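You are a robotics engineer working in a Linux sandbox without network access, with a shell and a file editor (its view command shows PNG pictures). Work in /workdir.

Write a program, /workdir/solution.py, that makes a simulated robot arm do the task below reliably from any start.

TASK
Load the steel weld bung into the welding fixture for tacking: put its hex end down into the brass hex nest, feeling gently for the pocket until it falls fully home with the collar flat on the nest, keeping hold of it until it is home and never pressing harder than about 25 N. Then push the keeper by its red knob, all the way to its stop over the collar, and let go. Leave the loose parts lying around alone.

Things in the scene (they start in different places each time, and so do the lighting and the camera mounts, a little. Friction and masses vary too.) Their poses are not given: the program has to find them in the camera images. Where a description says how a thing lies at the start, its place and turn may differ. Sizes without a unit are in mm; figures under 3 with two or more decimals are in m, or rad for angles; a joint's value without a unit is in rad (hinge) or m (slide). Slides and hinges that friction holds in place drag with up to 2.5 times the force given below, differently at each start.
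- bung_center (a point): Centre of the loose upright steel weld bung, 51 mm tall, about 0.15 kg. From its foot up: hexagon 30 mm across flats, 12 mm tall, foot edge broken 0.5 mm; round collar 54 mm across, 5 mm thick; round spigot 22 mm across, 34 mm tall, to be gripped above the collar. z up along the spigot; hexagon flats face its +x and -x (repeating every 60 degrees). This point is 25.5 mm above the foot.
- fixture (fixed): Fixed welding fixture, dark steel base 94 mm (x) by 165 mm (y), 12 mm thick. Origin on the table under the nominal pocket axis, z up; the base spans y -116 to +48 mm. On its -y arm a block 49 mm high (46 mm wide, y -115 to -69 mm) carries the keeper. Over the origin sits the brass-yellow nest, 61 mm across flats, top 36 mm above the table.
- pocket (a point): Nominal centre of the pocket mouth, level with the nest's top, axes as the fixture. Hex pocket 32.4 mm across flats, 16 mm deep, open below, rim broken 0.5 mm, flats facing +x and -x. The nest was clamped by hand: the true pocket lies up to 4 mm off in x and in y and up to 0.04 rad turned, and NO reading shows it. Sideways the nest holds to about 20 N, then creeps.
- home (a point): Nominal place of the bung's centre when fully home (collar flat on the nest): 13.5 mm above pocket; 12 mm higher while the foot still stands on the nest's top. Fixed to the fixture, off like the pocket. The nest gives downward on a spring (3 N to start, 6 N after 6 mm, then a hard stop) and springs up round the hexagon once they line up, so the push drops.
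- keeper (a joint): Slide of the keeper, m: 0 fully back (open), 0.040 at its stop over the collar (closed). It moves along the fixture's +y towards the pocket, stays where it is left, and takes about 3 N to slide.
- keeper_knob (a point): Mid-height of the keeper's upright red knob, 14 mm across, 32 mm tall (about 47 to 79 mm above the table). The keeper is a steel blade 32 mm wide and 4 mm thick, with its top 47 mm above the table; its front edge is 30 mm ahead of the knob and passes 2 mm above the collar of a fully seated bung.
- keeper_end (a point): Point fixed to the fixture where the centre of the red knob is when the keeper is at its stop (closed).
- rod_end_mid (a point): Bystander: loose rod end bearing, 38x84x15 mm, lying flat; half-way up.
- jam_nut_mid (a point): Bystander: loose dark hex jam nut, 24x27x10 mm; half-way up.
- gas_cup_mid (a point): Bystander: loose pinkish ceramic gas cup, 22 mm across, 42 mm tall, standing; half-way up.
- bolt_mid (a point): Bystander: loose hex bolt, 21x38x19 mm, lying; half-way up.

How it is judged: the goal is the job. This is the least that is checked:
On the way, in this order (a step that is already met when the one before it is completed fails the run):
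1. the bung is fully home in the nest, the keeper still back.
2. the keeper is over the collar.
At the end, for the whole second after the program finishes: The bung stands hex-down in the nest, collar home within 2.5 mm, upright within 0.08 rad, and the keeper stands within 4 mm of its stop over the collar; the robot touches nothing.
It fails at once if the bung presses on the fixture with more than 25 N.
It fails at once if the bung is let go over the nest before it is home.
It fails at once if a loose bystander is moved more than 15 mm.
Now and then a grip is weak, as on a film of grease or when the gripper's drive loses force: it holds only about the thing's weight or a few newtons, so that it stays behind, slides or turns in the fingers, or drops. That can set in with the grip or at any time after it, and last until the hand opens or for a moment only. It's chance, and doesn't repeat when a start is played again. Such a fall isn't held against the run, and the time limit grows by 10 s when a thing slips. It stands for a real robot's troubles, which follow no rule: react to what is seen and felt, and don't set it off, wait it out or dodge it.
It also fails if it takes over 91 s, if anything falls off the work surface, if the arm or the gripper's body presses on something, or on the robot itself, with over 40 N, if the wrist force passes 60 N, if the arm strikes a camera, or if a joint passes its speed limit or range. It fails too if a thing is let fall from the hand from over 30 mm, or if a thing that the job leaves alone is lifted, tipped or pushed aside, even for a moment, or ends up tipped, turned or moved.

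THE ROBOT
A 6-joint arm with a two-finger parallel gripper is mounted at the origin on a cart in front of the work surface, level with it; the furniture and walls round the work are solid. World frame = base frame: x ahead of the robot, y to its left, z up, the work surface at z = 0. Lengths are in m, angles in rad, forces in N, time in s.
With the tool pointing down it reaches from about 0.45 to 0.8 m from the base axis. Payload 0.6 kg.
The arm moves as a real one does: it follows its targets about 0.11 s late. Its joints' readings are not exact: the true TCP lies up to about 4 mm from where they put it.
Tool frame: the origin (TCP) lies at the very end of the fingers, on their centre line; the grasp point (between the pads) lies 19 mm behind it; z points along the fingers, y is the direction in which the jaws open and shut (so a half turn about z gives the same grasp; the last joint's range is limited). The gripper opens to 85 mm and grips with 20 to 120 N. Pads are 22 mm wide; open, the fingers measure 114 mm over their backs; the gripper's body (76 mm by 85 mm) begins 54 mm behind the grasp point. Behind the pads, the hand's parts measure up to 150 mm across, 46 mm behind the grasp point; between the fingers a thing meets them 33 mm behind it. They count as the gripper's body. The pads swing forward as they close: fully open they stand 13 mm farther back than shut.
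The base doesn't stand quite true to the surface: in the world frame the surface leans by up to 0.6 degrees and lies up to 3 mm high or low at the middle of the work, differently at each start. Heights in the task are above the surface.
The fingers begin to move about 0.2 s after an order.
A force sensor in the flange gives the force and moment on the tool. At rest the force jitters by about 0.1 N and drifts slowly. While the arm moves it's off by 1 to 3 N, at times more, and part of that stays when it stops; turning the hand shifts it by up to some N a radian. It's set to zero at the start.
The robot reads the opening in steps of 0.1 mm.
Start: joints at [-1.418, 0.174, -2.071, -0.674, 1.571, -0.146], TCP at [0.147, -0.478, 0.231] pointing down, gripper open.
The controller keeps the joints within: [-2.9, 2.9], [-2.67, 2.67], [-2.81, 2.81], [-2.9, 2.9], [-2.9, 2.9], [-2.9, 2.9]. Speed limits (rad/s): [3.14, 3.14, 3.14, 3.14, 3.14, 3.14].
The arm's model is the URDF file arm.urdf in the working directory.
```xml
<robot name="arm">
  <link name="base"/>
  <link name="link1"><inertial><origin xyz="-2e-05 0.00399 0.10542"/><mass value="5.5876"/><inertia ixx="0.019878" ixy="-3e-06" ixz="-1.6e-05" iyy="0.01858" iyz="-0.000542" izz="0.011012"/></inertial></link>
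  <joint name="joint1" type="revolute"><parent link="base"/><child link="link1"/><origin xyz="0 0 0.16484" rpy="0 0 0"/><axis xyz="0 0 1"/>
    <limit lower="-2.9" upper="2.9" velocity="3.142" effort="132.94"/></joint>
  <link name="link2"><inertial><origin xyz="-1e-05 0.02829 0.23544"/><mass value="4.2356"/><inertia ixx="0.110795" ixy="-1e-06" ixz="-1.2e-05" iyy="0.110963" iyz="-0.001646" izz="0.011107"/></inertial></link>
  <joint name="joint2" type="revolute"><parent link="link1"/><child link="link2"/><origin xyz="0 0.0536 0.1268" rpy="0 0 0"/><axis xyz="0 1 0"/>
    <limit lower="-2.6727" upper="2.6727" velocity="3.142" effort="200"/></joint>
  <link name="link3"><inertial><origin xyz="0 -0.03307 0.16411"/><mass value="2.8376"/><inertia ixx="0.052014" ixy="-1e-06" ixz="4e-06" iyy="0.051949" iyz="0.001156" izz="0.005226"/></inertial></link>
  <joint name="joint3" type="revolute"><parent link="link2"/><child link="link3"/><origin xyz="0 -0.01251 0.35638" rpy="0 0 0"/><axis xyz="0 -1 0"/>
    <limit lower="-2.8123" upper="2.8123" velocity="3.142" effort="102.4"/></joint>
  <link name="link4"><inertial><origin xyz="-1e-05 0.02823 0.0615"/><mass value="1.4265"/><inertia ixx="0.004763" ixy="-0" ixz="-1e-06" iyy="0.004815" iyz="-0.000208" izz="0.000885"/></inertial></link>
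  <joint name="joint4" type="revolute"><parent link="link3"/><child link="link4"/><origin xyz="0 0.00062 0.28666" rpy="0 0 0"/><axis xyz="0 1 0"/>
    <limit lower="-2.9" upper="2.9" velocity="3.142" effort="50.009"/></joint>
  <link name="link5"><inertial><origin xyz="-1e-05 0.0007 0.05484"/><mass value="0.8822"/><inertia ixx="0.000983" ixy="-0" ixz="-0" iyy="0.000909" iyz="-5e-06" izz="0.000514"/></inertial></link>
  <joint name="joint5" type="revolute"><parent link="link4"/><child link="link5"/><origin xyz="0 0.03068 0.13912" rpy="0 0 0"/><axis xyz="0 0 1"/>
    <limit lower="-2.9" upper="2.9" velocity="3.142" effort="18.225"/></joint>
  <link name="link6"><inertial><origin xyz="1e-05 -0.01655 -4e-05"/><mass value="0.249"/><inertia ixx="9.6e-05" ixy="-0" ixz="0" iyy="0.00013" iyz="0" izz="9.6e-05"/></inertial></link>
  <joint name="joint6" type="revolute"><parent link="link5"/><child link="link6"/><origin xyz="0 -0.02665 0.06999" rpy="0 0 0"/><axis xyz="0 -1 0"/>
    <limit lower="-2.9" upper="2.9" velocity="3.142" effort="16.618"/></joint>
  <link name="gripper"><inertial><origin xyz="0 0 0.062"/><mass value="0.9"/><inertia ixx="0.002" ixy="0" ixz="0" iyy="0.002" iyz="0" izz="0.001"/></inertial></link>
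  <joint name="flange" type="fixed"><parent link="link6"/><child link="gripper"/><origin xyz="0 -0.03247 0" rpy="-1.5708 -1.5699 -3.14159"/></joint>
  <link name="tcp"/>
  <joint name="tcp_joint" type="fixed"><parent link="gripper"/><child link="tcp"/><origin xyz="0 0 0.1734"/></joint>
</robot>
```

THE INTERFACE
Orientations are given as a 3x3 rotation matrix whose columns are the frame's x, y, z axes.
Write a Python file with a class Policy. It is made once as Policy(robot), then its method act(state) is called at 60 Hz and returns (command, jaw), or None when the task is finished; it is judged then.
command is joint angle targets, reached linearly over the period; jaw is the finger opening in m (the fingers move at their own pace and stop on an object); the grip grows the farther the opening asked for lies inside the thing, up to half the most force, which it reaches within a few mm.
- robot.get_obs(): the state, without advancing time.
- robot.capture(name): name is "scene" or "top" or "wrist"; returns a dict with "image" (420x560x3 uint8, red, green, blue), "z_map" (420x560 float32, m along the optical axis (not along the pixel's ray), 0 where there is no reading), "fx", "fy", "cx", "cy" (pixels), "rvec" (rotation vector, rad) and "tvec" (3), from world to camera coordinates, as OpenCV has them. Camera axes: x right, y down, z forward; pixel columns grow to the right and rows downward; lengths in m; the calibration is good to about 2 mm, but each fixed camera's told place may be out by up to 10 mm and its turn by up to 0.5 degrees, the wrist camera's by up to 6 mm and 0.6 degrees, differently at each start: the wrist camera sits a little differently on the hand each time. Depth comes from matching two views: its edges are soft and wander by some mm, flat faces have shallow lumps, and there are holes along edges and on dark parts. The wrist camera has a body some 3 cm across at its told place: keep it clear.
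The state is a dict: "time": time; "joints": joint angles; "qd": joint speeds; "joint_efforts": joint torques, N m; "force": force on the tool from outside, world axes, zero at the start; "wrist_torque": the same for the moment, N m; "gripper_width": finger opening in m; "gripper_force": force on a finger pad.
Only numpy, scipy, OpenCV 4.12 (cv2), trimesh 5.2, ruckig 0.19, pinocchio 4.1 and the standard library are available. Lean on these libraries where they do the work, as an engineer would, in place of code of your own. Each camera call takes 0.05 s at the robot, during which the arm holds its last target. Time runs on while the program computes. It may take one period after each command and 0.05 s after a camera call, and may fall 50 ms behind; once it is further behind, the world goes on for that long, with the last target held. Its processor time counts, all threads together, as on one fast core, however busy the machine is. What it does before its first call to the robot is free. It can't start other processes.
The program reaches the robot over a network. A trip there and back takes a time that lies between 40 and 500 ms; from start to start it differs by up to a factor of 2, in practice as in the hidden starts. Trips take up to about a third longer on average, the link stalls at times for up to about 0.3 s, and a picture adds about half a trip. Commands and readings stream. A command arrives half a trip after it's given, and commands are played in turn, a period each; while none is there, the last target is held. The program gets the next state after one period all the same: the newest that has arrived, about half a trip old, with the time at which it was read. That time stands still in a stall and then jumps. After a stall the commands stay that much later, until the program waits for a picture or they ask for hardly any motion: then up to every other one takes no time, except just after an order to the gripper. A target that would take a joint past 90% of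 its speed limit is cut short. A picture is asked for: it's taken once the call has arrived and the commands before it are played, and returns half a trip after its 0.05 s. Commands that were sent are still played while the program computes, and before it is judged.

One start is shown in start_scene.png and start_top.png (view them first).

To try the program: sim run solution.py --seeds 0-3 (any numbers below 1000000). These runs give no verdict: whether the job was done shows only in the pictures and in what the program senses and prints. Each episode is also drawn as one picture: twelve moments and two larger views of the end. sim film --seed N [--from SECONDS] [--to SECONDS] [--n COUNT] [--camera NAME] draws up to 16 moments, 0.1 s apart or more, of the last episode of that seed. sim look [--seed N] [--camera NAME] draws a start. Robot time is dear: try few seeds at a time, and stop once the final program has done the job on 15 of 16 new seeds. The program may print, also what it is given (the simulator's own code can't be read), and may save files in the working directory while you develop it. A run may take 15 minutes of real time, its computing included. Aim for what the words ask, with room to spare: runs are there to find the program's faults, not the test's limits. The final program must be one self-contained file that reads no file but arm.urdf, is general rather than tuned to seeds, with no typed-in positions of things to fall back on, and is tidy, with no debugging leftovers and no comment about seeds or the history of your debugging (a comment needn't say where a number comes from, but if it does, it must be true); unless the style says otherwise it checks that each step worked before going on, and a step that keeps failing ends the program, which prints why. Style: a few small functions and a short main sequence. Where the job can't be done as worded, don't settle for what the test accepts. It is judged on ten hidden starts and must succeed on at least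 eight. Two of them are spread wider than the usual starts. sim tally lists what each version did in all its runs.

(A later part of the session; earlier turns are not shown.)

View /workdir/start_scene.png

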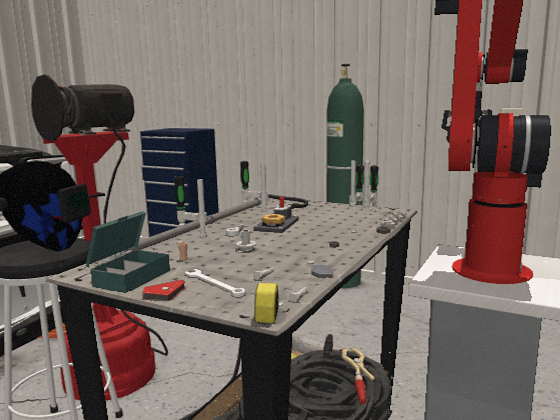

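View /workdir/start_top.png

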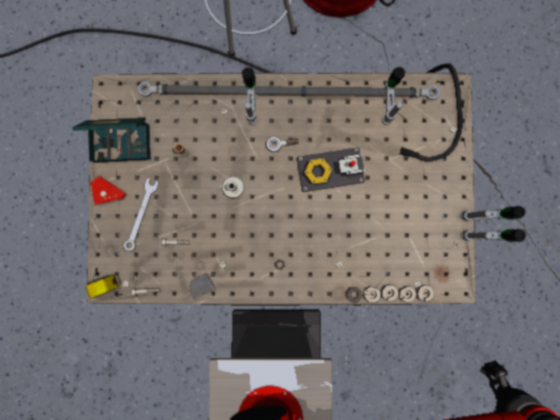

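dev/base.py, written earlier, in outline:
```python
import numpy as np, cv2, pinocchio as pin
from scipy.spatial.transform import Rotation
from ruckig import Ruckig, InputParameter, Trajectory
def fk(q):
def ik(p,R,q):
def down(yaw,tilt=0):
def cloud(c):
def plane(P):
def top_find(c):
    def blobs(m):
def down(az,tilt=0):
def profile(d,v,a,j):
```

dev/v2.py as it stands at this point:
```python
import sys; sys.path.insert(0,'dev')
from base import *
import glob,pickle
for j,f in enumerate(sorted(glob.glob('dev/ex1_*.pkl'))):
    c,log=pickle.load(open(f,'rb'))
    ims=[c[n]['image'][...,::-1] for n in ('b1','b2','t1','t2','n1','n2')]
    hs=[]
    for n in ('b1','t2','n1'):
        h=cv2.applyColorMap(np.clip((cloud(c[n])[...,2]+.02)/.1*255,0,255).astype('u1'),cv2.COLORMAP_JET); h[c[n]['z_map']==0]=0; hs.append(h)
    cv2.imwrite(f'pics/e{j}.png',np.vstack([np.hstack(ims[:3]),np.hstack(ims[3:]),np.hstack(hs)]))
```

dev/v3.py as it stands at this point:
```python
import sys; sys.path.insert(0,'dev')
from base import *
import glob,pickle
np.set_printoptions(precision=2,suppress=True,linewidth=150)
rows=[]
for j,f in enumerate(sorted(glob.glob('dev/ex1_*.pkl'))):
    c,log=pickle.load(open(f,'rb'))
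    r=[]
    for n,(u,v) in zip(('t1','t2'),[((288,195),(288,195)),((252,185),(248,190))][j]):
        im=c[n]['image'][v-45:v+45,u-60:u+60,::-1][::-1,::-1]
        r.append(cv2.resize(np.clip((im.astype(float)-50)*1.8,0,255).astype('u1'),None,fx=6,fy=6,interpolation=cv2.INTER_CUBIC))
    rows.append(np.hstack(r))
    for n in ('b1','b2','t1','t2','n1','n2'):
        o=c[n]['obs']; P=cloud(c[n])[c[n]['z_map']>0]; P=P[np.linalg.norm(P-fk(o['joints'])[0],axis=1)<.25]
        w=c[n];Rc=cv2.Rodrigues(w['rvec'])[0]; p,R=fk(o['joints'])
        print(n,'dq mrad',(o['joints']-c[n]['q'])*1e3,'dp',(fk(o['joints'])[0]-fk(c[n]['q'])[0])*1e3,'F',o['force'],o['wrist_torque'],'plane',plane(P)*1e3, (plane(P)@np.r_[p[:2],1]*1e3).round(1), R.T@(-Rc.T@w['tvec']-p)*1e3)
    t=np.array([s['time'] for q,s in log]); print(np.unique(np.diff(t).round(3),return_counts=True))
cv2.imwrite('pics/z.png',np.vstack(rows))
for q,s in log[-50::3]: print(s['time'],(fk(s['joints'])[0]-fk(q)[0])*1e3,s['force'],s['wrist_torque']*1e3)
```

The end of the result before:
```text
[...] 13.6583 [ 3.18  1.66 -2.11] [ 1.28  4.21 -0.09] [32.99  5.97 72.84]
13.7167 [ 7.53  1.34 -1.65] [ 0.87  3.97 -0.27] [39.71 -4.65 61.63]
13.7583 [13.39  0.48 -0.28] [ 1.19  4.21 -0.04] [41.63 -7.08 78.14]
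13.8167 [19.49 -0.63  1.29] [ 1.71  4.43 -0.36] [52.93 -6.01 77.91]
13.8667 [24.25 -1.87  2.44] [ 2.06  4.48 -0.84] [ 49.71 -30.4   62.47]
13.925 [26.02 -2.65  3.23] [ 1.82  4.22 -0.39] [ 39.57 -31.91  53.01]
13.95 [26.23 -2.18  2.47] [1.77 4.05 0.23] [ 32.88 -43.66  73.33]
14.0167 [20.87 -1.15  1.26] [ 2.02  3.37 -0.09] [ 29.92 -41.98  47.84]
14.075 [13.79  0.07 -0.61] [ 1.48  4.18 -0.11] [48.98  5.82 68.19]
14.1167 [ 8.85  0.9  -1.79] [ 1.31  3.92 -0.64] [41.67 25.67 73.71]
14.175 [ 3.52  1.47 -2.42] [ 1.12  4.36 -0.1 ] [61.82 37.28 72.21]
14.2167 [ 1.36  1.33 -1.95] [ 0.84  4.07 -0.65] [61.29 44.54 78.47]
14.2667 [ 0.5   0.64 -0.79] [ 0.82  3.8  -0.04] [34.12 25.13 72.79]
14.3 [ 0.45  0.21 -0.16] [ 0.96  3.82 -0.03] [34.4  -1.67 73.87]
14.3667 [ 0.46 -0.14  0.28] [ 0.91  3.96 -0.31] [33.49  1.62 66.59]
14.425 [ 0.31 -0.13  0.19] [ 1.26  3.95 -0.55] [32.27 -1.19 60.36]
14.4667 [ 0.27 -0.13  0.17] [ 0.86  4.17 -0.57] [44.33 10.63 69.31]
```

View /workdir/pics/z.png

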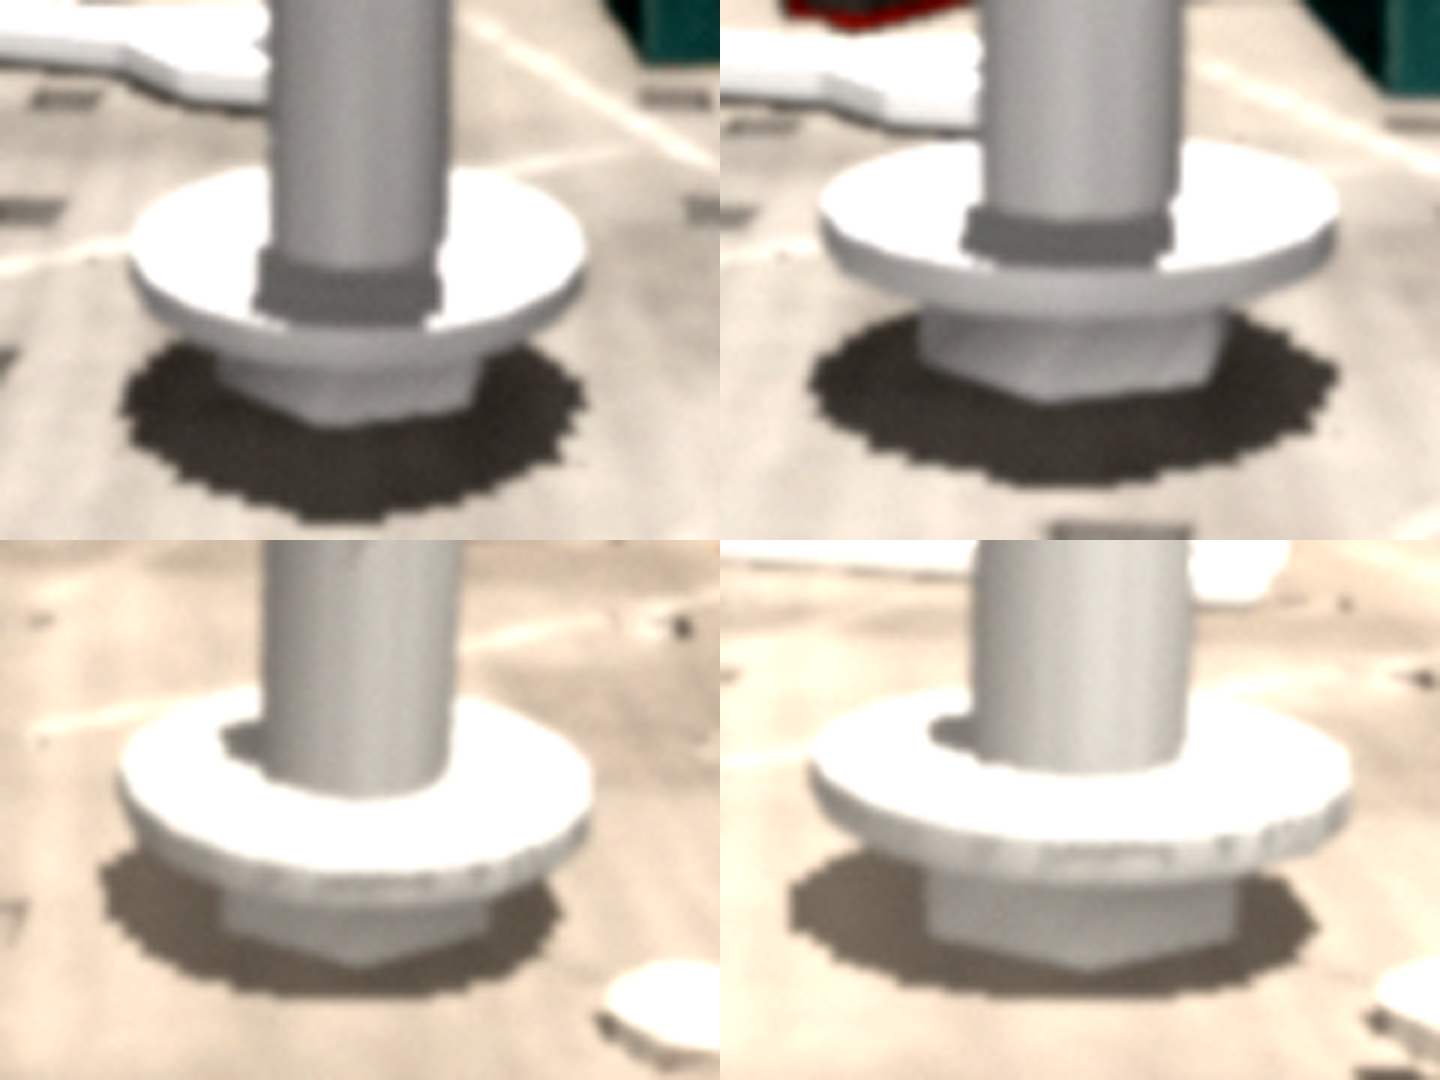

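```bash
cd /workdir; cat > dev/p1.py <<'E'
"""Load the weld bung into the fixture's hex nest, then close the keeper over its collar."""
from collections import deque, namedtuple

import cv2
import numpy as np
import pinocchio as pin
from ruckig import InputParameter, Ruckig, Trajectory
from scipy.ndimage import map_coordinates
from scipy.optimize import least_squares, minimize
from scipy.spatial.transform import Rotation

DT = 1 / 60
UP = np.array([0.0, 0.0, 1.0])
SIXTH = np.pi / 3

# Sizes of the parts, m. Bung heights count from its foot, fixture heights from the table.
HEX_FLATS, HEX_TOP = 0.030, 0.012
COLLAR_RADIUS, COLLAR_TOP = 0.027, 0.017
SPIGOT_RADIUS, SPIGOT_TOP = 0.011, 0.051
NEST_FLATS, POCKET_FLATS, NEST_TOP = 0.061, 0.0324, 0.036
KNOB_RADIUS, KNOB_TOP, KEEPER_TRAVEL = 0.007, 0.079, 0.040
PAD_HALF_WIDTH = 0.011

MODEL = pin.buildModelFromUrdf("arm.urdf")
DATA = MODEL.createData()
TCP = MODEL.getFrameId("tcp")


class Failure(Exception):
    """A step did not work."""


# ---------------------------------------------------------------- geometry and kinematics

def heading(angle):
    """Level unit vector(s) at the given angle(s) from the world's x axis."""
    return np.stack([np.cos(angle), np.sin(angle), np.zeros_like(angle)], axis=-1)


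def bearing(vector):
    return np.arctan2(vector[1], vector[0])


def wrap(angle, period=2 * np.pi):
    return (angle + period / 2) % period - period / 2


def span(vector):
    """Length in plan view."""
    return np.linalg.norm(vector[..., :2], axis=-1)


def hand(azimuth, tilt=0.0):
    """Tool pointing down with its camera side towards `azimuth`; `tilt` swings the camera low."""
    return Rotation.from_euler("ZYX", [azimuth, tilt, np.pi]).as_matrix()


def forward(q):
    pin.framesForwardKinematics(MODEL, DATA, q)
    return DATA.oMf[TCP].translation.copy(), DATA.oMf[TCP].rotation.copy()


def inverse(position, rotation, q=None):
    """Joint angles for a tool pose, near `q` or else in the elbow-up posture; None if out of reach."""
    if q is None:
        swing = bearing(position)
        q = np.array([swing, 0.7, -1.85, -0.98, np.pi / 2, wrap(swing - bearing(rotation[:, 0]))])
    for _ in range(60):
        p, r = forward(q)
        error = np.r_[position - p, pin.log3(rotation @ r.T)]
        if np.abs(error).max() < 1e-6:
            return q if (np.abs(q) < MODEL.upperPositionLimit - 0.06).all() else None
        jacobian = pin.computeFrameJacobian(MODEL, DATA, q, TCP, pin.LOCAL_WORLD_ALIGNED)
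        step = np.linalg.solve(jacobian.T @ jacobian + 1e-5 * np.eye(6), jacobian.T @ error)
        q = q + step * min(1.0, 0.3 / np.abs(step).max())
    return None


def ramp(speed, acceleration):
    """Jerk-limited progress from 0 to 1, one value per period."""
    goal, path = InputParameter(1), Trajectory(1)
    goal.current_position, goal.target_position = [0.0], [1.0]
    goal.max_velocity, goal.max_acceleration, goal.max_jerk = [speed], [acceleration], [8 * acceleration]
    Ruckig(1).calculate(goal, path)
    return [path.at_time(t)[0][0] for t in np.arange(DT, path.duration, DT)] + [1.0]


# ---------------------------------------------------------------- vision

class View:
    """One picture with its world points; `shift` corrects the camera's told place."""

    def __init__(self, shot, shift=0.0):
        self.image, depth = shot["image"], shot["z_map"]
        self.focal = np.array([shot["fx"], shot["fy"]])
        self.centre = np.array([shot["cx"], shot["cy"]])
        self.rotation = cv2.Rodrigues(np.asarray(shot["rvec"], float))[0]
        self.eye = shift - self.rotation.T @ shot["tvec"]
        rows, columns = np.indices(depth.shape)
        rays = np.dstack([(columns - shot["cx"]) / shot["fx"], (rows - shot["cy"]) / shot["fy"], np.ones_like(depth)])
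        self.points = (rays * depth[..., None]) @ self.rotation + self.eye
        self.valid = depth > 0

    def project(self, points):
        local = (points - self.eye) @ self.rotation.T
        return local[:, :2] / local[:, 2:] * self.focal + self.centre

    def near(self, place, radius):
        return self.valid & (span(self.points - place) < radius)

    def table(self, region):
        """Function giving the table's height under a point, from a plane fitted in `region`."""
        points = self.points[region & (np.abs(self.points[..., 2]) < 0.03)][::7]
        if len(points) < 100:
            raise Failure("the table is not in view")
        terms, keep = np.c_[points[:, :2], np.ones(len(points))], np.ones(len(points), bool)
        for tolerance in (0.008, 0.005, 0.004, 0.003, 0.003):
            plane = np.linalg.lstsq(terms[keep], points[keep, 2], rcond=None)[0]
            keep = np.abs(terms @ plane - points[:, 2]) < tolerance
        return lambda p: p[..., :2] @ plane[:2] + plane[2]

    def coloured(self, low, high):
        """Mask of strong colour with its hue between `low` and `high` degrees."""
        hsv = cv2.cvtColor(self.image, cv2.COLOR_RGB2HSV)
        return self.valid & ((2.0 * hsv[..., 0] - low) % 360 < high - low) & (hsv[..., 1] > 110)

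    def blobs(self, mask, least):
        count, labels, stats, _ = cv2.connectedComponentsWithStats(mask.astype(np.uint8))
        return [self.points[labels == i].mean(0) for i in range(1, count) if stats[i, cv2.CC_STAT_AREA] >= least]


def edge_meter(view, channel):
    """Function that scores how well short 3-D segments, shape (n, 2, 3), lie on edges of `channel`."""
    smooth = cv2.GaussianBlur(channel.astype(np.float32), (0, 0), 0.8)
    slopes = np.gradient(smooth)

    def score(segments):
        a, b = view.project(segments[:, 0]), view.project(segments[:, 1])
        down, right = (map_coordinates(s, (a + b).T[::-1] / 2, order=1) for s in slopes)
        along = b - a
        across = (right * along[:, 1] - down * along[:, 0]) / np.linalg.norm(along, axis=1)
        return np.sqrt(np.abs(across) + 0.5).mean()
    return score


def climb(score, start, steps):
    """Local maximum of `score` near `start`."""
    simplex = np.vstack([np.zeros(len(steps)), np.eye(len(steps))])
    best = minimize(lambda u: -score(start + u * steps), simplex[0], method="Nelder-Mead",
                    options={"initial_simplex": simplex, "xatol": 0.03, "fatol": 1e-3})
    return start + best.x * steps


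def strokes(starts, ends, count):
    """Lines cut into `count` short segments each."""
    knots = starts[:, None] + np.linspace(0.06, 0.94, count + 1)[:, None] * (ends - starts)[:, None]
    return np.stack([knots[:, :-1], knots[:, 1:]], axis=2).reshape(-1, 2, 3)


def circle(radius, height, middle=0.0, reach=np.pi):
    knots = radius * heading(middle + np.linspace(-reach, reach, 49)) + height * UP
    return np.stack([knots[:-1], knots[1:]], axis=1)


def hexagon(flats, yaw):
    """Start and end corners of a hexagon's six sides, and the sides' outward normals."""
    angles = yaw + SIXTH * np.arange(6)
    radius = flats / np.sqrt(3)
    return radius * heading(angles - SIXTH / 2), radius * heading(angles + SIXTH / 2), heading(angles)


def bung_distance(points, foot, axis):
    """Signed distance from the bung's surface, its hexagon taken as round."""
    height = (points - foot) @ axis
    radius = np.linalg.norm(points - foot - height[:, None] * axis, axis=1)
    distances = []
    for size, low, high in ((0.016, 0, HEX_TOP), (COLLAR_RADIUS, HEX_TOP, COLLAR_TOP), (SPIGOT_RADIUS, HEX_TOP, SPIGOT_TOP)):
        out = np.stack([radius - size, np.maximum(low - height, height - high)])
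        distances.append(np.linalg.norm(np.maximum(out, 0), axis=0) + np.minimum(out.max(0), 0))
    return np.min(distances, axis=0)


Bung = namedtuple("Bung", "foot axis support")


def fit_bung(points, foot, axis=UP):
    """Fit the bung's shape to depth points; `support` is the share of them that lie on it."""
    points = points[::len(points) // 500 + 1]
    if len(points) < 50:
        return Bung(foot, axis, 0.0)
    sideways = np.linalg.svd(axis[None])[2][1:]

    def pose(x):
        lean = axis + x[3:] @ sideways / COLLAR_RADIUS
        lean /= np.linalg.norm(lean)
        return foot + x[:3] + COLLAR_TOP * (axis - lean), lean
    x = np.zeros(5)
    for scale in (0.003, 0.001):
        fit = least_squares(lambda x: bung_distance(points, *pose(x)), x, loss="cauchy", f_scale=scale,
                            x_scale=0.002, ftol=1e-3, max_nfev=25)
        x = fit.x
    return Bung(*pose(x), np.mean(np.abs(fit.fun) < 0.002))


def trace_collar(view, foot):
    """Sharpen an upright bung's place in plan view with the outlines of its collar and spigot top."""
    score = edge_meter(view, view.image.mean(2))
    outline = np.vstack([circle(COLLAR_RADIUS, COLLAR_TOP), circle(SPIGOT_RADIUS, SPIGOT_TOP)[::2]])
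    return np.r_[climb(lambda xy: score(outline + np.r_[xy, foot[2]]), foot[:2], np.full(2, 0.001)), foot[2]]


def trace_hexagon(view, foot):
    """Yaw of the bung's flats from a low view under its collar, and how clearly it stands out."""
    score = edge_meter(view, view.image.mean(2))
    towards = bearing(view.eye - foot)
    sides = SPIGOT_RADIUS * heading(towards + np.array([-0.5, 0.5]) * np.pi)
    body = np.vstack([circle(COLLAR_RADIUS, COLLAR_TOP, towards, 2.4), circle(COLLAR_RADIUS, HEX_TOP, towards, 1.5)[::2],
                      strokes(sides + COLLAR_TOP * UP, sides + SPIGOT_TOP * UP, 12)])
    foot = climb(lambda p: score(body + p), foot, np.full(3, 0.001))

    def match(x):
        starts, ends, normals = hexagon(HEX_FLATS, x[0])
        seen = normals @ (view.eye - foot) > HEX_FLATS / 2
        corners = starts[seen != np.roll(seen, 1)]
        width = np.abs(normals[seen] @ heading(towards))
        weights = np.r_[width, 0.3, 0.3]
        lines = strokes(np.vstack([starts[seen], corners]), np.vstack([ends[seen], corners + 0.006 * UP]), 8)
        lines = lines + foot + x[1] * UP + x[2] * heading(towards + np.pi / 2)
        return np.average([score(line) for line in np.split(lines, len(weights))], weights=weights)
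    grid = np.array([(towards + yaw, rise, 0) for yaw in np.arange(20) * SIXTH / 20 for rise in (-0.0005, 0.0002, 0.0009)])
    scores = np.array([match(x) for x in grid])
    best = climb(match, grid[scores.argmax()], np.array([0.03, 0.0004, 0.0004]))
    rival = scores[np.abs(wrap(grid[:, 0] - best[0], SIXTH)) > 0.25].max()
    return best[0], match(best) / rival


def trace_nest(view, guess, yaw):
    """Centre of the nest's top and the yaw of its flats, from the edges whose walls face away."""
    brass = view.points[view.coloured(20, 80) & view.near(guess, 0.06)]
    if len(brass) < 1000:
        raise Failure("the wrist camera does not see the nest")
    top = brass[brass[:, 2] > np.percentile(brass[:, 2], 75) - 0.002]
    centre = np.r_[top[:, :2].mean(0), np.median(top[:, 2])]
    red, green, blue = cv2.split(view.image.astype(np.float32))
    score = edge_meter(view, (red + green) / 2 - blue)

    def match(x):
        place, lines = np.r_[x[:2], centre[2]], []
        for flats, outward in ((NEST_FLATS, 1), (POCKET_FLATS, -1)):
            starts, ends, normals = hexagon(flats, x[2])
            hidden = outward * (hexagon(flats, yaw)[2] @ (view.eye - centre) - flats / 2) < 0
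            lines.append(strokes(starts[hidden], ends[hidden], round(flats / 0.005)))
        return score(np.vstack(lines) + place)
    start = max((np.r_[centre[:2] + (dx, dy), yaw + turn] for dx in (-0.0015, 0, 0.0015) for dy in (-0.0015, 0, 0.0015)
                 for turn in (-0.1, -0.05, 0, 0.05, 0.1)), key=match)
    best = climb(match, start, np.array([0.0007, 0.0007, 0.02]))
    return np.r_[best[:2], centre[2]], best[2]


def find_knob(view, guess):
    """Centre of the red knob's top."""
    red = view.points[view.coloured(-20, 14) & view.near(guess, 0.04)]
    if len(red) < 100:
        raise Failure("the wrist camera does not see the keeper's knob")
    top = red[red[:, 2] > np.percentile(red[:, 2], 90) - 0.003]
    return (np.percentile(top, 3, axis=0) + np.percentile(top, 97, axis=0)) / 2
E
cat > dev/t2.py <<'E'
import sys; sys.path.insert(0,'dev')
from p1 import *
import base,glob,pickle,time
np.set_printoptions(precision=2,suppress=True,linewidth=150)
def draw(v,segs,c,s=6,w=60):
    u=v.project(c[None])[0].astype(int); im=cv2.resize(v.image[u[1]-w:u[1]+w,u[0]-w:u[0]+w,::-1],None,fx=s,fy=s,interpolation=cv2.INTER_CUBIC)
    for p in v.project(segs.reshape(-1,3)): cv2.circle(im,tuple(((p-u+w+.5)*s).astype(int)),1,(0,0,255),-1)
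    return im
rows=[]
for f in sorted(glob.glob('dev/ex1_*.pkl')):
    c,log=pickle.load(open(f,'rb')); b,n,k=base.top_find(c['top']); ims=[]
    for nm in ('b1','b2','t1','t2'):
        t0=time.time(); v=View(c[nm]); tb=v.table(v.near(b,.15)); h=v.points[...,2]-tb(v.points)
        P=v.points[v.near(b,.045)&(h>.006)&(h<.06)]; t1=time.time()
        B=fit_bung(P,np.r_[b[:2],tb(b)]); t2=time.time()
        print(nm,B.foot*1e3,B.axis,B.support,tb(b)*1e3,end=' ')
        if nm[0]=='b':
            ft=trace_collar(v,B.foot); print(ft*1e3,end=''); 
            if nm=='b1': ims.append(draw(v,np.vstack([circle(COLLAR_RADIUS, COLLAR_TOP), circle(SPIGOT_RADIUS, SPIGOT_TOP)])+ft,ft+.017*UP,4))
        else:
            y,cf=trace_hexagon(v,B.foot); print(np.degrees(y)%60,cf,end='')
            if nm=='t2': ims.append(draw(v,strokes(*hexagon(.03,y)[:2],8)+B.foot,B.foot,4))
        print(' T',np.diff([t0,t1,t2,time.time()]))
    for nm in ('n1','n2'):
        v=View(c[nm]); ce,y=trace_nest(v,n,bearing(k-n)+np.pi/2); kk=find_knob(v,k); print(nm,ce*1e3,np.degrees(y),v.table(v.near(n,.2))(n)*1e3,kk*1e3,span(kk-ce)*1e3,np.degrees(bearing(kk-ce))+90)
        ims.append(draw(v,np.vstack([strokes(*hexagon(w,y)[:2],8) for w in (.061,.0324)])+ce,ce,4))
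    rows.append(np.hstack(ims))
cv2.imwrite('pics/z.png',np.vstack(rows))
E
python dev/t2.py
```

View /workdir/pics/z.png

```text
bung [0.63 0.2  0.06] 0.004243692 0.0085638985 nest [ 0.53 -0.14  0.04] knob [ 0.5  -0.22  0.07] plane [0.   0.01 0.01]
b1 [621.74 198.43   1.63] [-0.   -0.01  1.  ] 0.9486652977412731 1.4916428307038365 [621.12 198.87   1.63] T [0.03 0.01 0.01]
b2 [617.94 209.01   1.83] [ 0.   -0.02  1.  ] 0.9386892177589852 1.428159955631131 [618.59 208.4    1.83] T [0.03 0.01 0.01]
t1 [618.56 207.01   5.78] [-0.01 -0.01  1.  ] 0.9381663113006397 5.326492885223836 56.57433357544353 1.032955631553063 T [0.02 0.01 0.05]
t2 [618.63 206.24   5.83] [ 0.   -0.01  1.  ] 0.9478079331941545 5.5577119748507755 56.22399765033239 1.0882911224235827 T [0.02 0.01 0.04]
n1 [ 521.57 -138.79   34.92] -23.0427180815612 -1.2074162130097248 [ 525.86 -201.92  123.36] 63.27889328058404 3.8891317329797346
n2 [ 521.41 -138.77   34.8 ] -23.06916040087467 -1.3638540188760528 [ 490.   -219.33   77.09] 86.46170886788836 -21.30435798252303
bung [0.56 0.16 0.06] 0.003737362 0.008406212 nest [ 0.43 -0.07  0.04] knob [ 0.47 -0.14  0.06] plane [-0.01  0.01  0.01]
b1 [561.29 154.11   1.41] [0.01 0.01 1.  ] 0.9417879417879418 1.1468253986103867 [561.59 154.43   1.41] T [0.03 0.01 0.01]
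b2 [569.36 161.7    1.38] [ 0.01 -0.01  1.  ] 0.9326530612244898 1.2271406836396117 [569.69 161.23   1.38] T [0.02 0.01 0.01]
t1 [569.64 159.02   3.49] [ 0. -0.  1.] 0.9440715883668904 3.2847742396167945 57.52557112924329 1.0687708994427232 T [0.02 0.01 0.04]
t2 [569.94 158.56   3.51] [-0.   -0.01  1.  ] 0.9658848614072495 3.2598817398960085 56.90125252042604 1.0993093088383181 T [0.02 0.01 0.04]
n1 [434.42 -75.7   38.18] 27.491757638611087 2.0735574902813245 [ 470.77 -147.15   80.22] 80.16606237073843 26.96686998141446
n2 [434.44 -75.61  37.96] 27.429879208192794 1.838579697310023 [ 470.29 -147.03   80.01] 79.91153022825146 26.657345707578237
```

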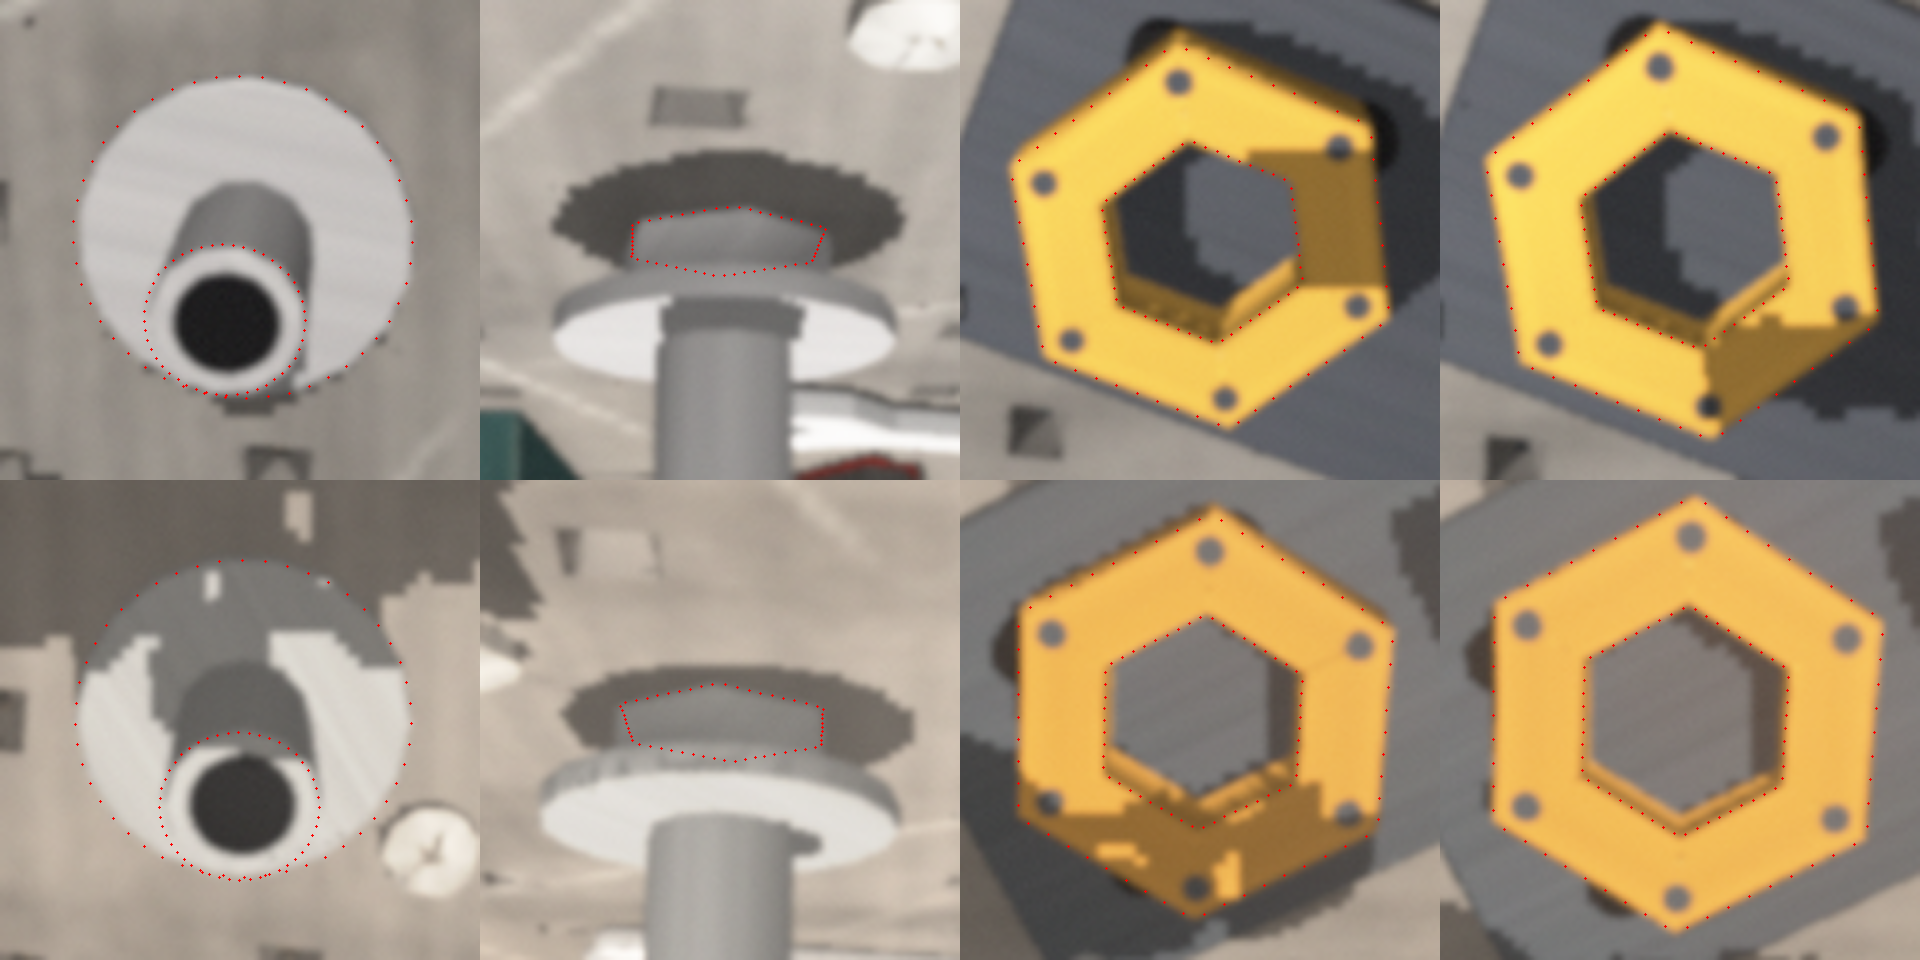

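```bash
cd /workdir; cat > dev/p2.py <<'E'


def work_area(view):
    reach = span(view.points)
    return view.valid & (reach > 0.36) & (reach < 0.88) & (view.points[..., 0] > 0.3)


def spot_fixture(view):
    """Rough nest centre and knob top from above: a brass blob and a red one the right way apart."""
    area = work_area(view)
    height = view.points[..., 2] - view.table(area)(view.points)
    nests = view.blobs(area & view.coloured(20, 80) & (height > 0.015) & (height < 0.05), 100)
    knobs = view.blobs(area & view.coloured(-20, 14) & (height > 0.04) & (height < 0.1), 5)
    pairs = [(nest, knob) for nest in nests for knob in knobs if 0.06 < span(nest - knob) < 0.11]
    if len(pairs) != 1:
        raise Failure("the top camera does not show one fixture")
    return pairs[0]


def spot_bung(view):
    """Rough foot of the bung from above, by matching its height profile."""
    area = work_area(view)
    table = view.table(area)
    height = np.where(view.valid, np.clip(view.points[..., 2] - table(view.points), -0.003, 0.08), 0)
    radius = np.hypot(*np.mgrid[-16:17, -16:17]) * view.eye[2] / view.focal[0]
    profile = np.select([radius < SPIGOT_RADIUS, radius < COLLAR_RADIUS], [SPIGOT_TOP, COLLAR_TOP])
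    misfit = cv2.matchTemplate(height.astype(np.float32), cv2.GaussianBlur(profile.astype(np.float32), (0, 0), 1.5), cv2.TM_SQDIFF)
    misfit = np.where(area, np.pad(misfit, 16, constant_values=np.inf), np.inf)
    place = view.points.reshape(-1, 3)[misfit.argmin()]
    return np.r_[place[:2], table(place)]


def see_bung(view, guess):
    height = view.points[..., 2] - view.table(view.near(guess, 0.15))(view.points)
    return fit_bung(view.points[view.near(guess, 0.045) & (height > 0.006) & (height < 0.06)], guess)


def tallest(obstacles, start, end, radius):
    """Height of the tallest obstacle point within `radius`, in plan view, of a line."""
    line = (end - start)[:2]
    share = np.clip((obstacles - start)[:, :2] @ line / max(line @ line, 1e-9), 0, 1)
    return obstacles[span((obstacles - start)[:, :2] - share[:, None] * line) < radius, 2].max(initial=0.0)


def low_views(foot, obstacles):
    """Reachable hand poses that look under the collar from the side, best first."""
    others = obstacles[span(obstacles - foot) > 0.04]
    options = []
    for side in np.r_[-2.2:-0.9:0.15, 1.0:2.3:0.15]:
        azimuth = bearing(foot) + side
        away = heading(azimuth)
        height = max(foot[2] + 0.07, tallest(others, foot + 0.09 * away, foot + 0.32 * away, 0.09) + 0.035)
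        position = foot + (0.05 + 2 * (height - foot[2] - 0.07)) * away
        position[2] = height
        q = inverse(position, hand(azimuth, 1.05))
        if height > 0.125 or q is None or np.sin(q[4]) < 0.45 or q[2] > -0.5 or DATA.oMi[4].translation[2] < 0.17:
            continue
        hidden = tallest(others, foot + 0.03 * away, foot + 0.12 * away, 0.025) > foot[2] + 0.015
        options.append((height + 0.1 * hidden + 0.01 * abs(side + 1.6), azimuth, position))
    return [(position, azimuth) for _, azimuth, position in sorted(options, key=lambda option: option[0])]


# ---------------------------------------------------------------- motion

class Arm:
    """The robot. Its moves are generators that yield once per control period."""

    def __init__(self, robot):
        self.robot = robot
        self.states = deque([robot.get_obs()], maxlen=15)
        self.q = np.array(self.state["joints"])
        self.position, self.rotation = forward(self.q)
        self.jaw = 0.085
        self.camera_shift = np.zeros(3)
        self.bias = np.zeros(3)

    @property
    def state(self):
        return self.states[-1]

    def reached(self):
        """Where the joint readings put the TCP."""
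        return forward(self.state["joints"])[0]

    def force(self, samples=4):
        return np.mean([state["force"] for state in list(self.states)[-samples:]], axis=0) - self.bias

    def aim(self, position, rotation=None):
        rotation = self.rotation if rotation is None else rotation
        q = inverse(position, rotation, self.q)
        if q is None:
            raise Failure(f"{np.round(position, 3)} is out of reach")
        self.q, self.position, self.rotation = q, np.array(position), rotation

    def wait(self, seconds):
        for _ in range(round(seconds / DT)):
            yield

    def settle(self):
        """Wait until the readings show that the arm has stopped at its target."""
        for tick in range(90):
            yield
            places = np.array([forward(state["joints"])[0] for state in (self.states[0], self.state)])
            if tick > 12 and np.abs(self.state["joints"] - self.q).max() < 0.005 and np.linalg.norm(places[1] - places[0]) < 0.0003:
                return

    def tare(self):
        yield from self.settle()
        self.bias = self.bias + self.force(12)

    def swing(self, position, rotation):
        """Move through free space, straight in the joints."""
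        start, goal = self.q, inverse(position, rotation)
        if goal is None:
            raise Failure(f"{np.round(position, 3)} is out of reach")
        effort = max(np.abs((goal - start) / [1.3, 1.0, 1.0, 1.4, 1.6, 2.3]).max(), 1e-3)
        for share in ramp(1 / effort, 2.5 / effort):
            self.q = start + share * (goal - start)
            yield
        self.position, self.rotation = np.array(position), rotation

    def glide(self, position, rotation=None, speed=0.25):
        """Move the tool in a straight line."""
        start, facing = self.position, self.rotation
        turn = np.zeros(3) if rotation is None else pin.log3(rotation @ facing.T)
        effort = max(np.linalg.norm(position - start) / speed, np.linalg.norm(turn) / 1.0, 1e-3)
        for share in ramp(1 / effort, 3 / effort):
            self.aim(start + share * (position - start), pin.exp3(share * turn) @ facing)
            yield

    def creep(self, position, speed, stop, lead=0.002):
        """Feel along a straight line; True if `stop()` ended the move.

        The target never runs much more than `lead` ahead of the readings, so that a slow link cannot cause a hard push.
        """
        while not stop():
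            rest = position - self.position
            length = np.linalg.norm(rest)
            if length < 1e-6:
                return False
            ahead = (self.position - self.reached()) @ rest / length
            pace = speed * np.clip(3 * (1 - ahead / lead), 0.1, 1)
            self.aim(self.position + rest * min(1, pace * DT / length))
            yield
        return True

    def grip(self, opening):
        """Order a finger opening and wait until the fingers have stopped."""
        self.jaw = opening
        yield from self.wait(0.7)
        for _ in range(120):
            widths = [state["gripper_width"] for state in self.states]
            if np.ptp(widths) < 0.0003 and (abs(widths[-1] - opening) < 0.002 or self.state["gripper_force"] > 1):
                return
            yield

    def look(self):
        yield from self.wait(0.3)
        return View(self.robot.capture("wrist"), self.rotation @ self.camera_shift)

E
cat > dev/p3.py <<'E'

Fixture = namedtuple("Fixture", "nest yaw knob")


def survey_fixture(arm, nest, knob):
    """Measure the fixture from two opposite turns of the hand, which also cancels the camera's offset."""
    azimuth, above = bearing(knob - nest), nest + 0.075 * UP
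    yield from arm.swing(above + 0.1 * UP, hand(azimuth + np.pi))
    centres, yaws = [], []
    for turn in (np.pi, 0):
        yield from arm.swing(above, hand(azimuth + turn))
        view = yield from arm.look()
        centre, yaw = trace_nest(view, nest, azimuth + np.pi / 2)
        centres.append(centre)
        yaws.append(yaw)
    shift = (centres[0] - centres[1]) / 2 * [1, 1, 0]
    arm.camera_shift = arm.rotation.T @ shift
    print('cal',arm.camera_shift*1e3,centres,yaws)
    return Fixture(np.mean(centres, axis=0), np.mean(yaws), find_knob(view, knob) + shift)

def main(arm):
    top = View(arm.robot.capture("top"))
    obstacles = top.points[top.valid & (top.points[..., 0] > 0.3) & (top.points[..., 2] > 0.012)]
    fixture = yield from survey_fixture(arm, *spot_fixture(top))
    print(fixture, span(fixture.knob-fixture.nest), bearing(fixture.knob-fixture.nest)+np.pi/2, arm.state['time'])
    obstacles=np.vstack([obstacles,fixture.knob])
    guess = spot_bung(top)
    az = fixture.yaw-np.pi/2
    yield from arm.swing(guess+.11*UP, hand(az))
    view = yield from arm.look()
    b = see_bung(view, guess); foot=trace_collar(view,b.foot); print(b,foot)
    views=low_views(foot,obstacles); print([(round(a,2),round(p[2],3)) for p,a in views])
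    yaws=[]
    for p,a in views[:2]:
        yield from arm.glide(p,hand(a,1.05))
        view = yield from arm.look()
        b2=see_bung(view,foot); y,c=trace_hexagon(view,b2.foot); yaws.append(y); print('hex',np.degrees(y)%60,c,b2,arm.state['time'])
    yaw=yaws[0]+wrap(yaws[1]-yaws[0],SIXTH)/2
    ga=az+wrap(yaw-fixture.yaw,SIXTH)
    arm.jaw=.042
    yield from arm.glide(foot+.09*UP,hand(ga))
    yield from arm.glide(foot+.024*UP,speed=.1)
    yield from arm.settle()
    print('grip',arm.state['time'])
    yield from arm.grip(.012)
    print(arm.state)
    yield from arm.look()
    yield from arm.glide(foot+.08*UP,speed=.1)
    yield from arm.look()
    z=fixture.nest+.024*UP+OFF
    yield from arm.glide(z+.02*UP,hand(az))
    yield from arm.glide(z+.004*UP,speed=.05)
    yield from arm.look()
    yield from arm.tare()
    print('down',arm.state['time'],z)
    hit=yield from arm.creep(z-.008*UP,.005,lambda:arm.force()[2]>2.5)
    print('hit',hit,arm.state['time'],arm.reached()-z)
    if hit:
        c=arm.position.copy(); c[2]=arm.reached()[2]-.003
        yield from arm.glide(c,speed=.005)
        yield from arm.settle()
        print('spiral',arm.state['time'],arm.force(12))
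        th=0
        while th<2*np.pi*3.5:
            th+=.3
            got=yield from arm.creep(c+.002*th/2/np.pi*heading(th),.004,lambda:arm.force()[2]<1.8 or span(arm.force())>10,lead=.0015)
            if got: break
        print('got',got,arm.state['time'],arm.reached()-z,arm.force())
        yield from arm.wait(.7)
        print(arm.reached()-z,arm.force())
    hit=yield from arm.creep(arm.position*[1,1,0]+(z[2]-.016)*UP,.005,lambda:arm.force()[2]>4)
    print('home',hit,arm.state['time'],arm.reached()-z)
    yield from arm.wait(.5)
    yield from arm.look()
    # lateral stiffness
    c=arm.position.copy()
    for a in (az,az+np.pi,az+np.pi/2,az-np.pi/2):
        yield from arm.creep(c+.004*heading(a),.002,lambda:span(arm.force())>8)
        print('lat',arm.state['time'],arm.position-c,arm.reached()-c,arm.force())
        yield from arm.glide(c,speed=.01)
    yield from arm.grip(.042)
    yield from arm.glide(arm.position+.06*UP)
    slide=heading(fixture.yaw+np.pi/2)
    behind=fixture.knob-slide*(KNOB_RADIUS+PAD_HALF_WIDTH+.006)-.019*UP
    arm.jaw=0
    yield from arm.glide(behind+.045*UP)
    yield from arm.look()
    yield from arm.glide(behind,speed=.08)
    yield from arm.tare()
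    print('push',arm.state['time'],behind)
    yield from arm.creep(behind+.041*slide,.02,lambda:arm.force()@slide<-14,lead=.008)
    yield from arm.creep(behind+.052*slide,.003,lambda:arm.force()@slide<-14)
    print('pushed',arm.state['time'],(arm.reached()-behind)@slide,arm.force())
    yield from arm.glide(arm.position-.008*slide,speed=.05)
    yield from arm.glide(arm.position+.06*UP)
    view=yield from arm.look()
    print((find_knob(view,fixture.knob+.04*slide)-fixture.knob)@slide)

OFF=np.array([.003,.002,0])
class Policy:
    def __init__(self, robot):
        self.arm = Arm(robot)
        self.steps = main(self.arm)

    def act(self, state):
        self.arm.states.append(state)
        try:
            next(self.steps)
        except StopIteration:
            return None
        except Failure as reason:
            print("Giving up:", reason)
            return None
        return self.arm.q, self.arm.jaw
E
cat > dev/logwrap.py <<'E'

import pickle as _pk, time as _tm
np.set_printoptions(precision=4,suppress=True,linewidth=200)
_P=Policy
class _R:
    def __init__(s,r): s.r=r; s.caps=[]; s.p=None
    def get_obs(s): return s.r.get_obs()
    def capture(s,n):
        c=s.r.capture(n); a=s.p.arm; s.caps.append(dict(c,name=n,t=a.state['time'],pos=a.position.copy(),rot=a.rotation.copy(),shift=a.camera_shift.copy())); return c
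class Policy(_P):
    def __init__(s,r):
        s._r=_R(r); s._r.p=s; s._log=[]; s._id='%.4f'%r.get_obs()['force'][0]; print('LOG',s._id); super().__init__(s._r)
    def act(s,st):
        try: o=super().act(st)
        except Exception:
            import traceback; traceback.print_exc(); o=None
        s._log.append((s.arm.q.copy(),s.arm.jaw,s.arm.bias.copy(),st))
        if o is None: _pk.dump((s._r.caps,s._log),open('dev/log_%s.pkl'%s._id,'wb'))
        return o
E
cat dev/p1.py dev/p2.py dev/p3.py dev/logwrap.py > dev/try.py; sim run dev/try.py --seeds 3-4
```

```text
seed 3: ran (48.14 s, 0.05 s of it while the program computed)
  peaks (forces smoothed over 0.04 s; joint_speed as a share of its limit): {'wrist_N': 17.57, 'joint_speed': 0.9}
  printed:
    LOG 0.0000
    cal [ 0.2003 -0.1382 -0.    ] [array([ 0.5887, -0.1337,  0.0373]), array([ 0.5884, -0.1333,  0.0374])] [np.float64(0.08311246538876613), np.float64(0.08090994819341049)]
    Fixture(nest=array([ 0.5886, -0.1335,  0.0373]), yaw=np.float64(0.08201120679108831), knob=array([ 0.5937, -0.2144,  0.0795])) 0.08108491756805188 0.06306619819155701 5.0333
    Bung(foot=array([0.528 , 0.1856, 0.0017]), axis=array([-0.0099, -0.0053,  0.9999]), support=np.float64(0.939203354297694)) [0.5284 0.1844 0.0017]
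    [(np.float64(-0.96), np.float64(0.072)), (np.float64(-1.86), np.float64(0.072)), (np.float64(-1.11), np.float64(0.078)), (np.float64(-1.71), np.float64(0.078)), (np.float64(-1.26), np.float64(0.084)), (np.float64(-1.56), np.float64(0.084)), (np.float64(1.34), np.float64(0.072)), (np.float64(1.49), np.float64(0.072)), (np.float64(1.64), np.float64(0.072)), (np.float64(1.79), np.float64(0.072)), (np.float64(-1.41), np.float64(0.115)), (np.float64(1.94), np.float64(0.107)), (np.float64(2.09), np.float64(0.108)), (np.float64(2.24), np.float64(0.108)), (np.float64(2.39), np.float64(0.108))]
    hex 27.840511329254213 1.0398339943544845 Bung(foot=array([0.5299, 0.1832, 0.0007]), axis=array([-0.0018, -0.0168,  0.9999]), support=np.float64(0.9460043196544277)) 8.7583
    hex 20.930289325566818 1.0637546190353468 Bung(foot=array([ 0.5283,  0.1825, -0.0003]), axis=array([-0.0077, -0.0077,  0.9999]), support=np.float64(0.9640591966173362)) 10.7417
    grip 14.4
    {'time': 14.9333, 'joints': array([ 0.2062,  0.8281, -2.018 , -1.2767,  1.5708,  1.3504]), 'qd': array([-0.0003,  0.0094,  0.0073, -0.0203,  0.0007,  0.0001]), 'joint_efforts': array([  1.1973, -29.4943,   9.1925,  -5.048 ,  -0.2159,  -0.1872]), 'force': array([-0.3178, -0.0126, -1.0427]), 'wrist_torque': array([0.0213, 0.0111, 0.0042]), 'gripper_force': 60.20439147949219, 'gripper_width': 0.019998000000000002}
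    down 20.6833 [ 0.5916 -0.1315  0.0613]
    hit True 21.8333 [ 0.0005 -0.0001  0.0003]
    spiral 22.8667 [ 1.1916 -0.2559  4.5616]
    got True 24.6167 [-0.0015 -0.002  -0.0042] [-3.1062 -0.5394  1.5265]
    [-0.0012 -0.002  -0.0045] [-5.192  -0.4812 -1.1253]
    home True 27.6667 [-0.0009 -0.0023 -0.0139]
    lat 28.4583 [0. 0. 0.] [-0.0016 -0.0008 -0.0008] [-9.069  -0.5277  4.8984]
    lat 28.8667 [0. 0. 0.] [-0.0016 -0.0008 -0.0008] [-9.1207 -0.4996  4.9406]
    lat 28.9833 [0. 0. 0.] [-0.0016 -0.0008 -0.0008] [-9.0764 -0.6562  4.9245]
    lat 29.1 [0. 0. 0.] [-0.0016 -0.0008 -0.0008] [-9.1517 -0.477   4.994 ]
    push 33.5667 [ 0.5957 -0.2384  0.0605]
    pushed 44.8667 0.04223365409222455 [  4.9299 -13.6579  -9.7268]
    0.015981328629074514
seed 4: ran (77.32 s, 0.09 s of it while the program computed)
  peaks (forces smoothed over 0.04 s; joint_speed as a share of its limit): {'wrist_N': 15.28, 'joint_speed': 0.73}
  printed:
    LOG 0.0000
    cal [-0.5661 -0.187  -0.    ] [array([ 0.5829, -0.2036,  0.0355]), array([ 0.5821, -0.2044,  0.0355])] [np.float64(-0.37357985756168455), np.float64(-0.38332525595246014)]
    Fixture(nest=array([ 0.5825, -0.204 ,  0.0355]), yaw=np.float64(-0.37845255675707234), knob=array([ 0.5466, -0.2807,  0.0783])) 0.08464910947656301 -0.43771136879700245 4.9667
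    Bung(foot=array([ 0.6407,  0.1244, -0.0013]), axis=array([ 0.007 , -0.0016,  1.    ]), support=np.float64(0.9370932754880694)) [ 0.6409  0.1235 -0.0013]
    [(np.float64(-1.41), np.float64(0.069)), (np.float64(-1.56), np.float64(0.073)), (np.float64(-1.71), np.float64(0.083)), (np.float64(-1.86), np.float64(0.086)), (np.float64(1.64), np.float64(0.069)), (np.float64(1.79), np.float64(0.069)), (np.float64(1.94), np.float64(0.069)), (np.float64(-1.26), np.float64(0.106))]
    hex 6.5193252528864605 1.0857828698923853 Bung(foot=array([0.64  , 0.127 , 0.0009]), axis=array([ 0.0087, -0.0031,  1.    ]), support=np.float64(0.9595141700404858)) 8.7583
    hex 2.072481307806214 1.082084370223967 Bung(foot=array([0.6406, 0.1268, 0.001 ]), axis=array([0.0083, 0.0024, 1.    ]), support=np.float64(0.960352422907489)) 9.9333
    grip 13.35
    {'time': 14.0833, 'joints': array([ 0.0793,  0.948 , -1.6421, -1.0205,  1.5708,  1.5742]), 'qd': array([-0.0006,  0.0009,  0.0019, -0.0023, -0.0024, -0.0003]), 'joint_efforts': array([  1.189 , -34.5638,  11.8416,  -4.788 ,  -0.2249,   0.1456]), 'force': array([0.0672, 0.7725, 1.4188]), 'wrist_torque': array([ 0.0432,  0.0542, -0.0016]), 'gripper_force': 58.88070344924927, 'gripper_width': 0.020402}
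    down 19.6917 [ 0.5855 -0.202   0.0595]
    hit True 20.9833 [ 0.0005 -0.0002  0.0001]
    spiral 22.05 [ 0.5656 -0.0783  4.8377]
    got True 23.1083 [-0.0024 -0.0006 -0.0044] [ 0.0909 -0.2419  1.3139]
    [-0.0012 -0.0014 -0.0035] [-1.7582 -0.9601 -0.3394]
    home True 26.5167 [-0.0006 -0.0015 -0.0135]
    lat 36.725 [-0.0015 -0.0037  0.    ] [-0.0003 -0.0008  0.0002] [-6.6645  2.7683  4.4259]
    lat 38.0167 [0.0003 0.0008 0.    ] [-0.     -0.0002  0.0004] [-7.8724 -1.6921  4.2139]
    lat 38.5 [0. 0. 0.] [ 0.     -0.0002  0.0004] [-8.2147 -2.393   4.4647]
    lat 38.625 [0. 0. 0.] [ 0.     -0.0001  0.0004] [-7.9259 -2.4157  4.3492]
    push 43.1583 [ 0.5378 -0.303   0.0593]
    pushed 73.8833 0.04244503363702424 [ -0.1541 -15.0743  -4.5049]
    Giving up: the wrist camera does not see the keeper's knob
seed 3 drawn, picture: /workdir/pics/film_10_3.png
seed 4 drawn, picture: /workdir/pics/film_10_4.png
2 run
```

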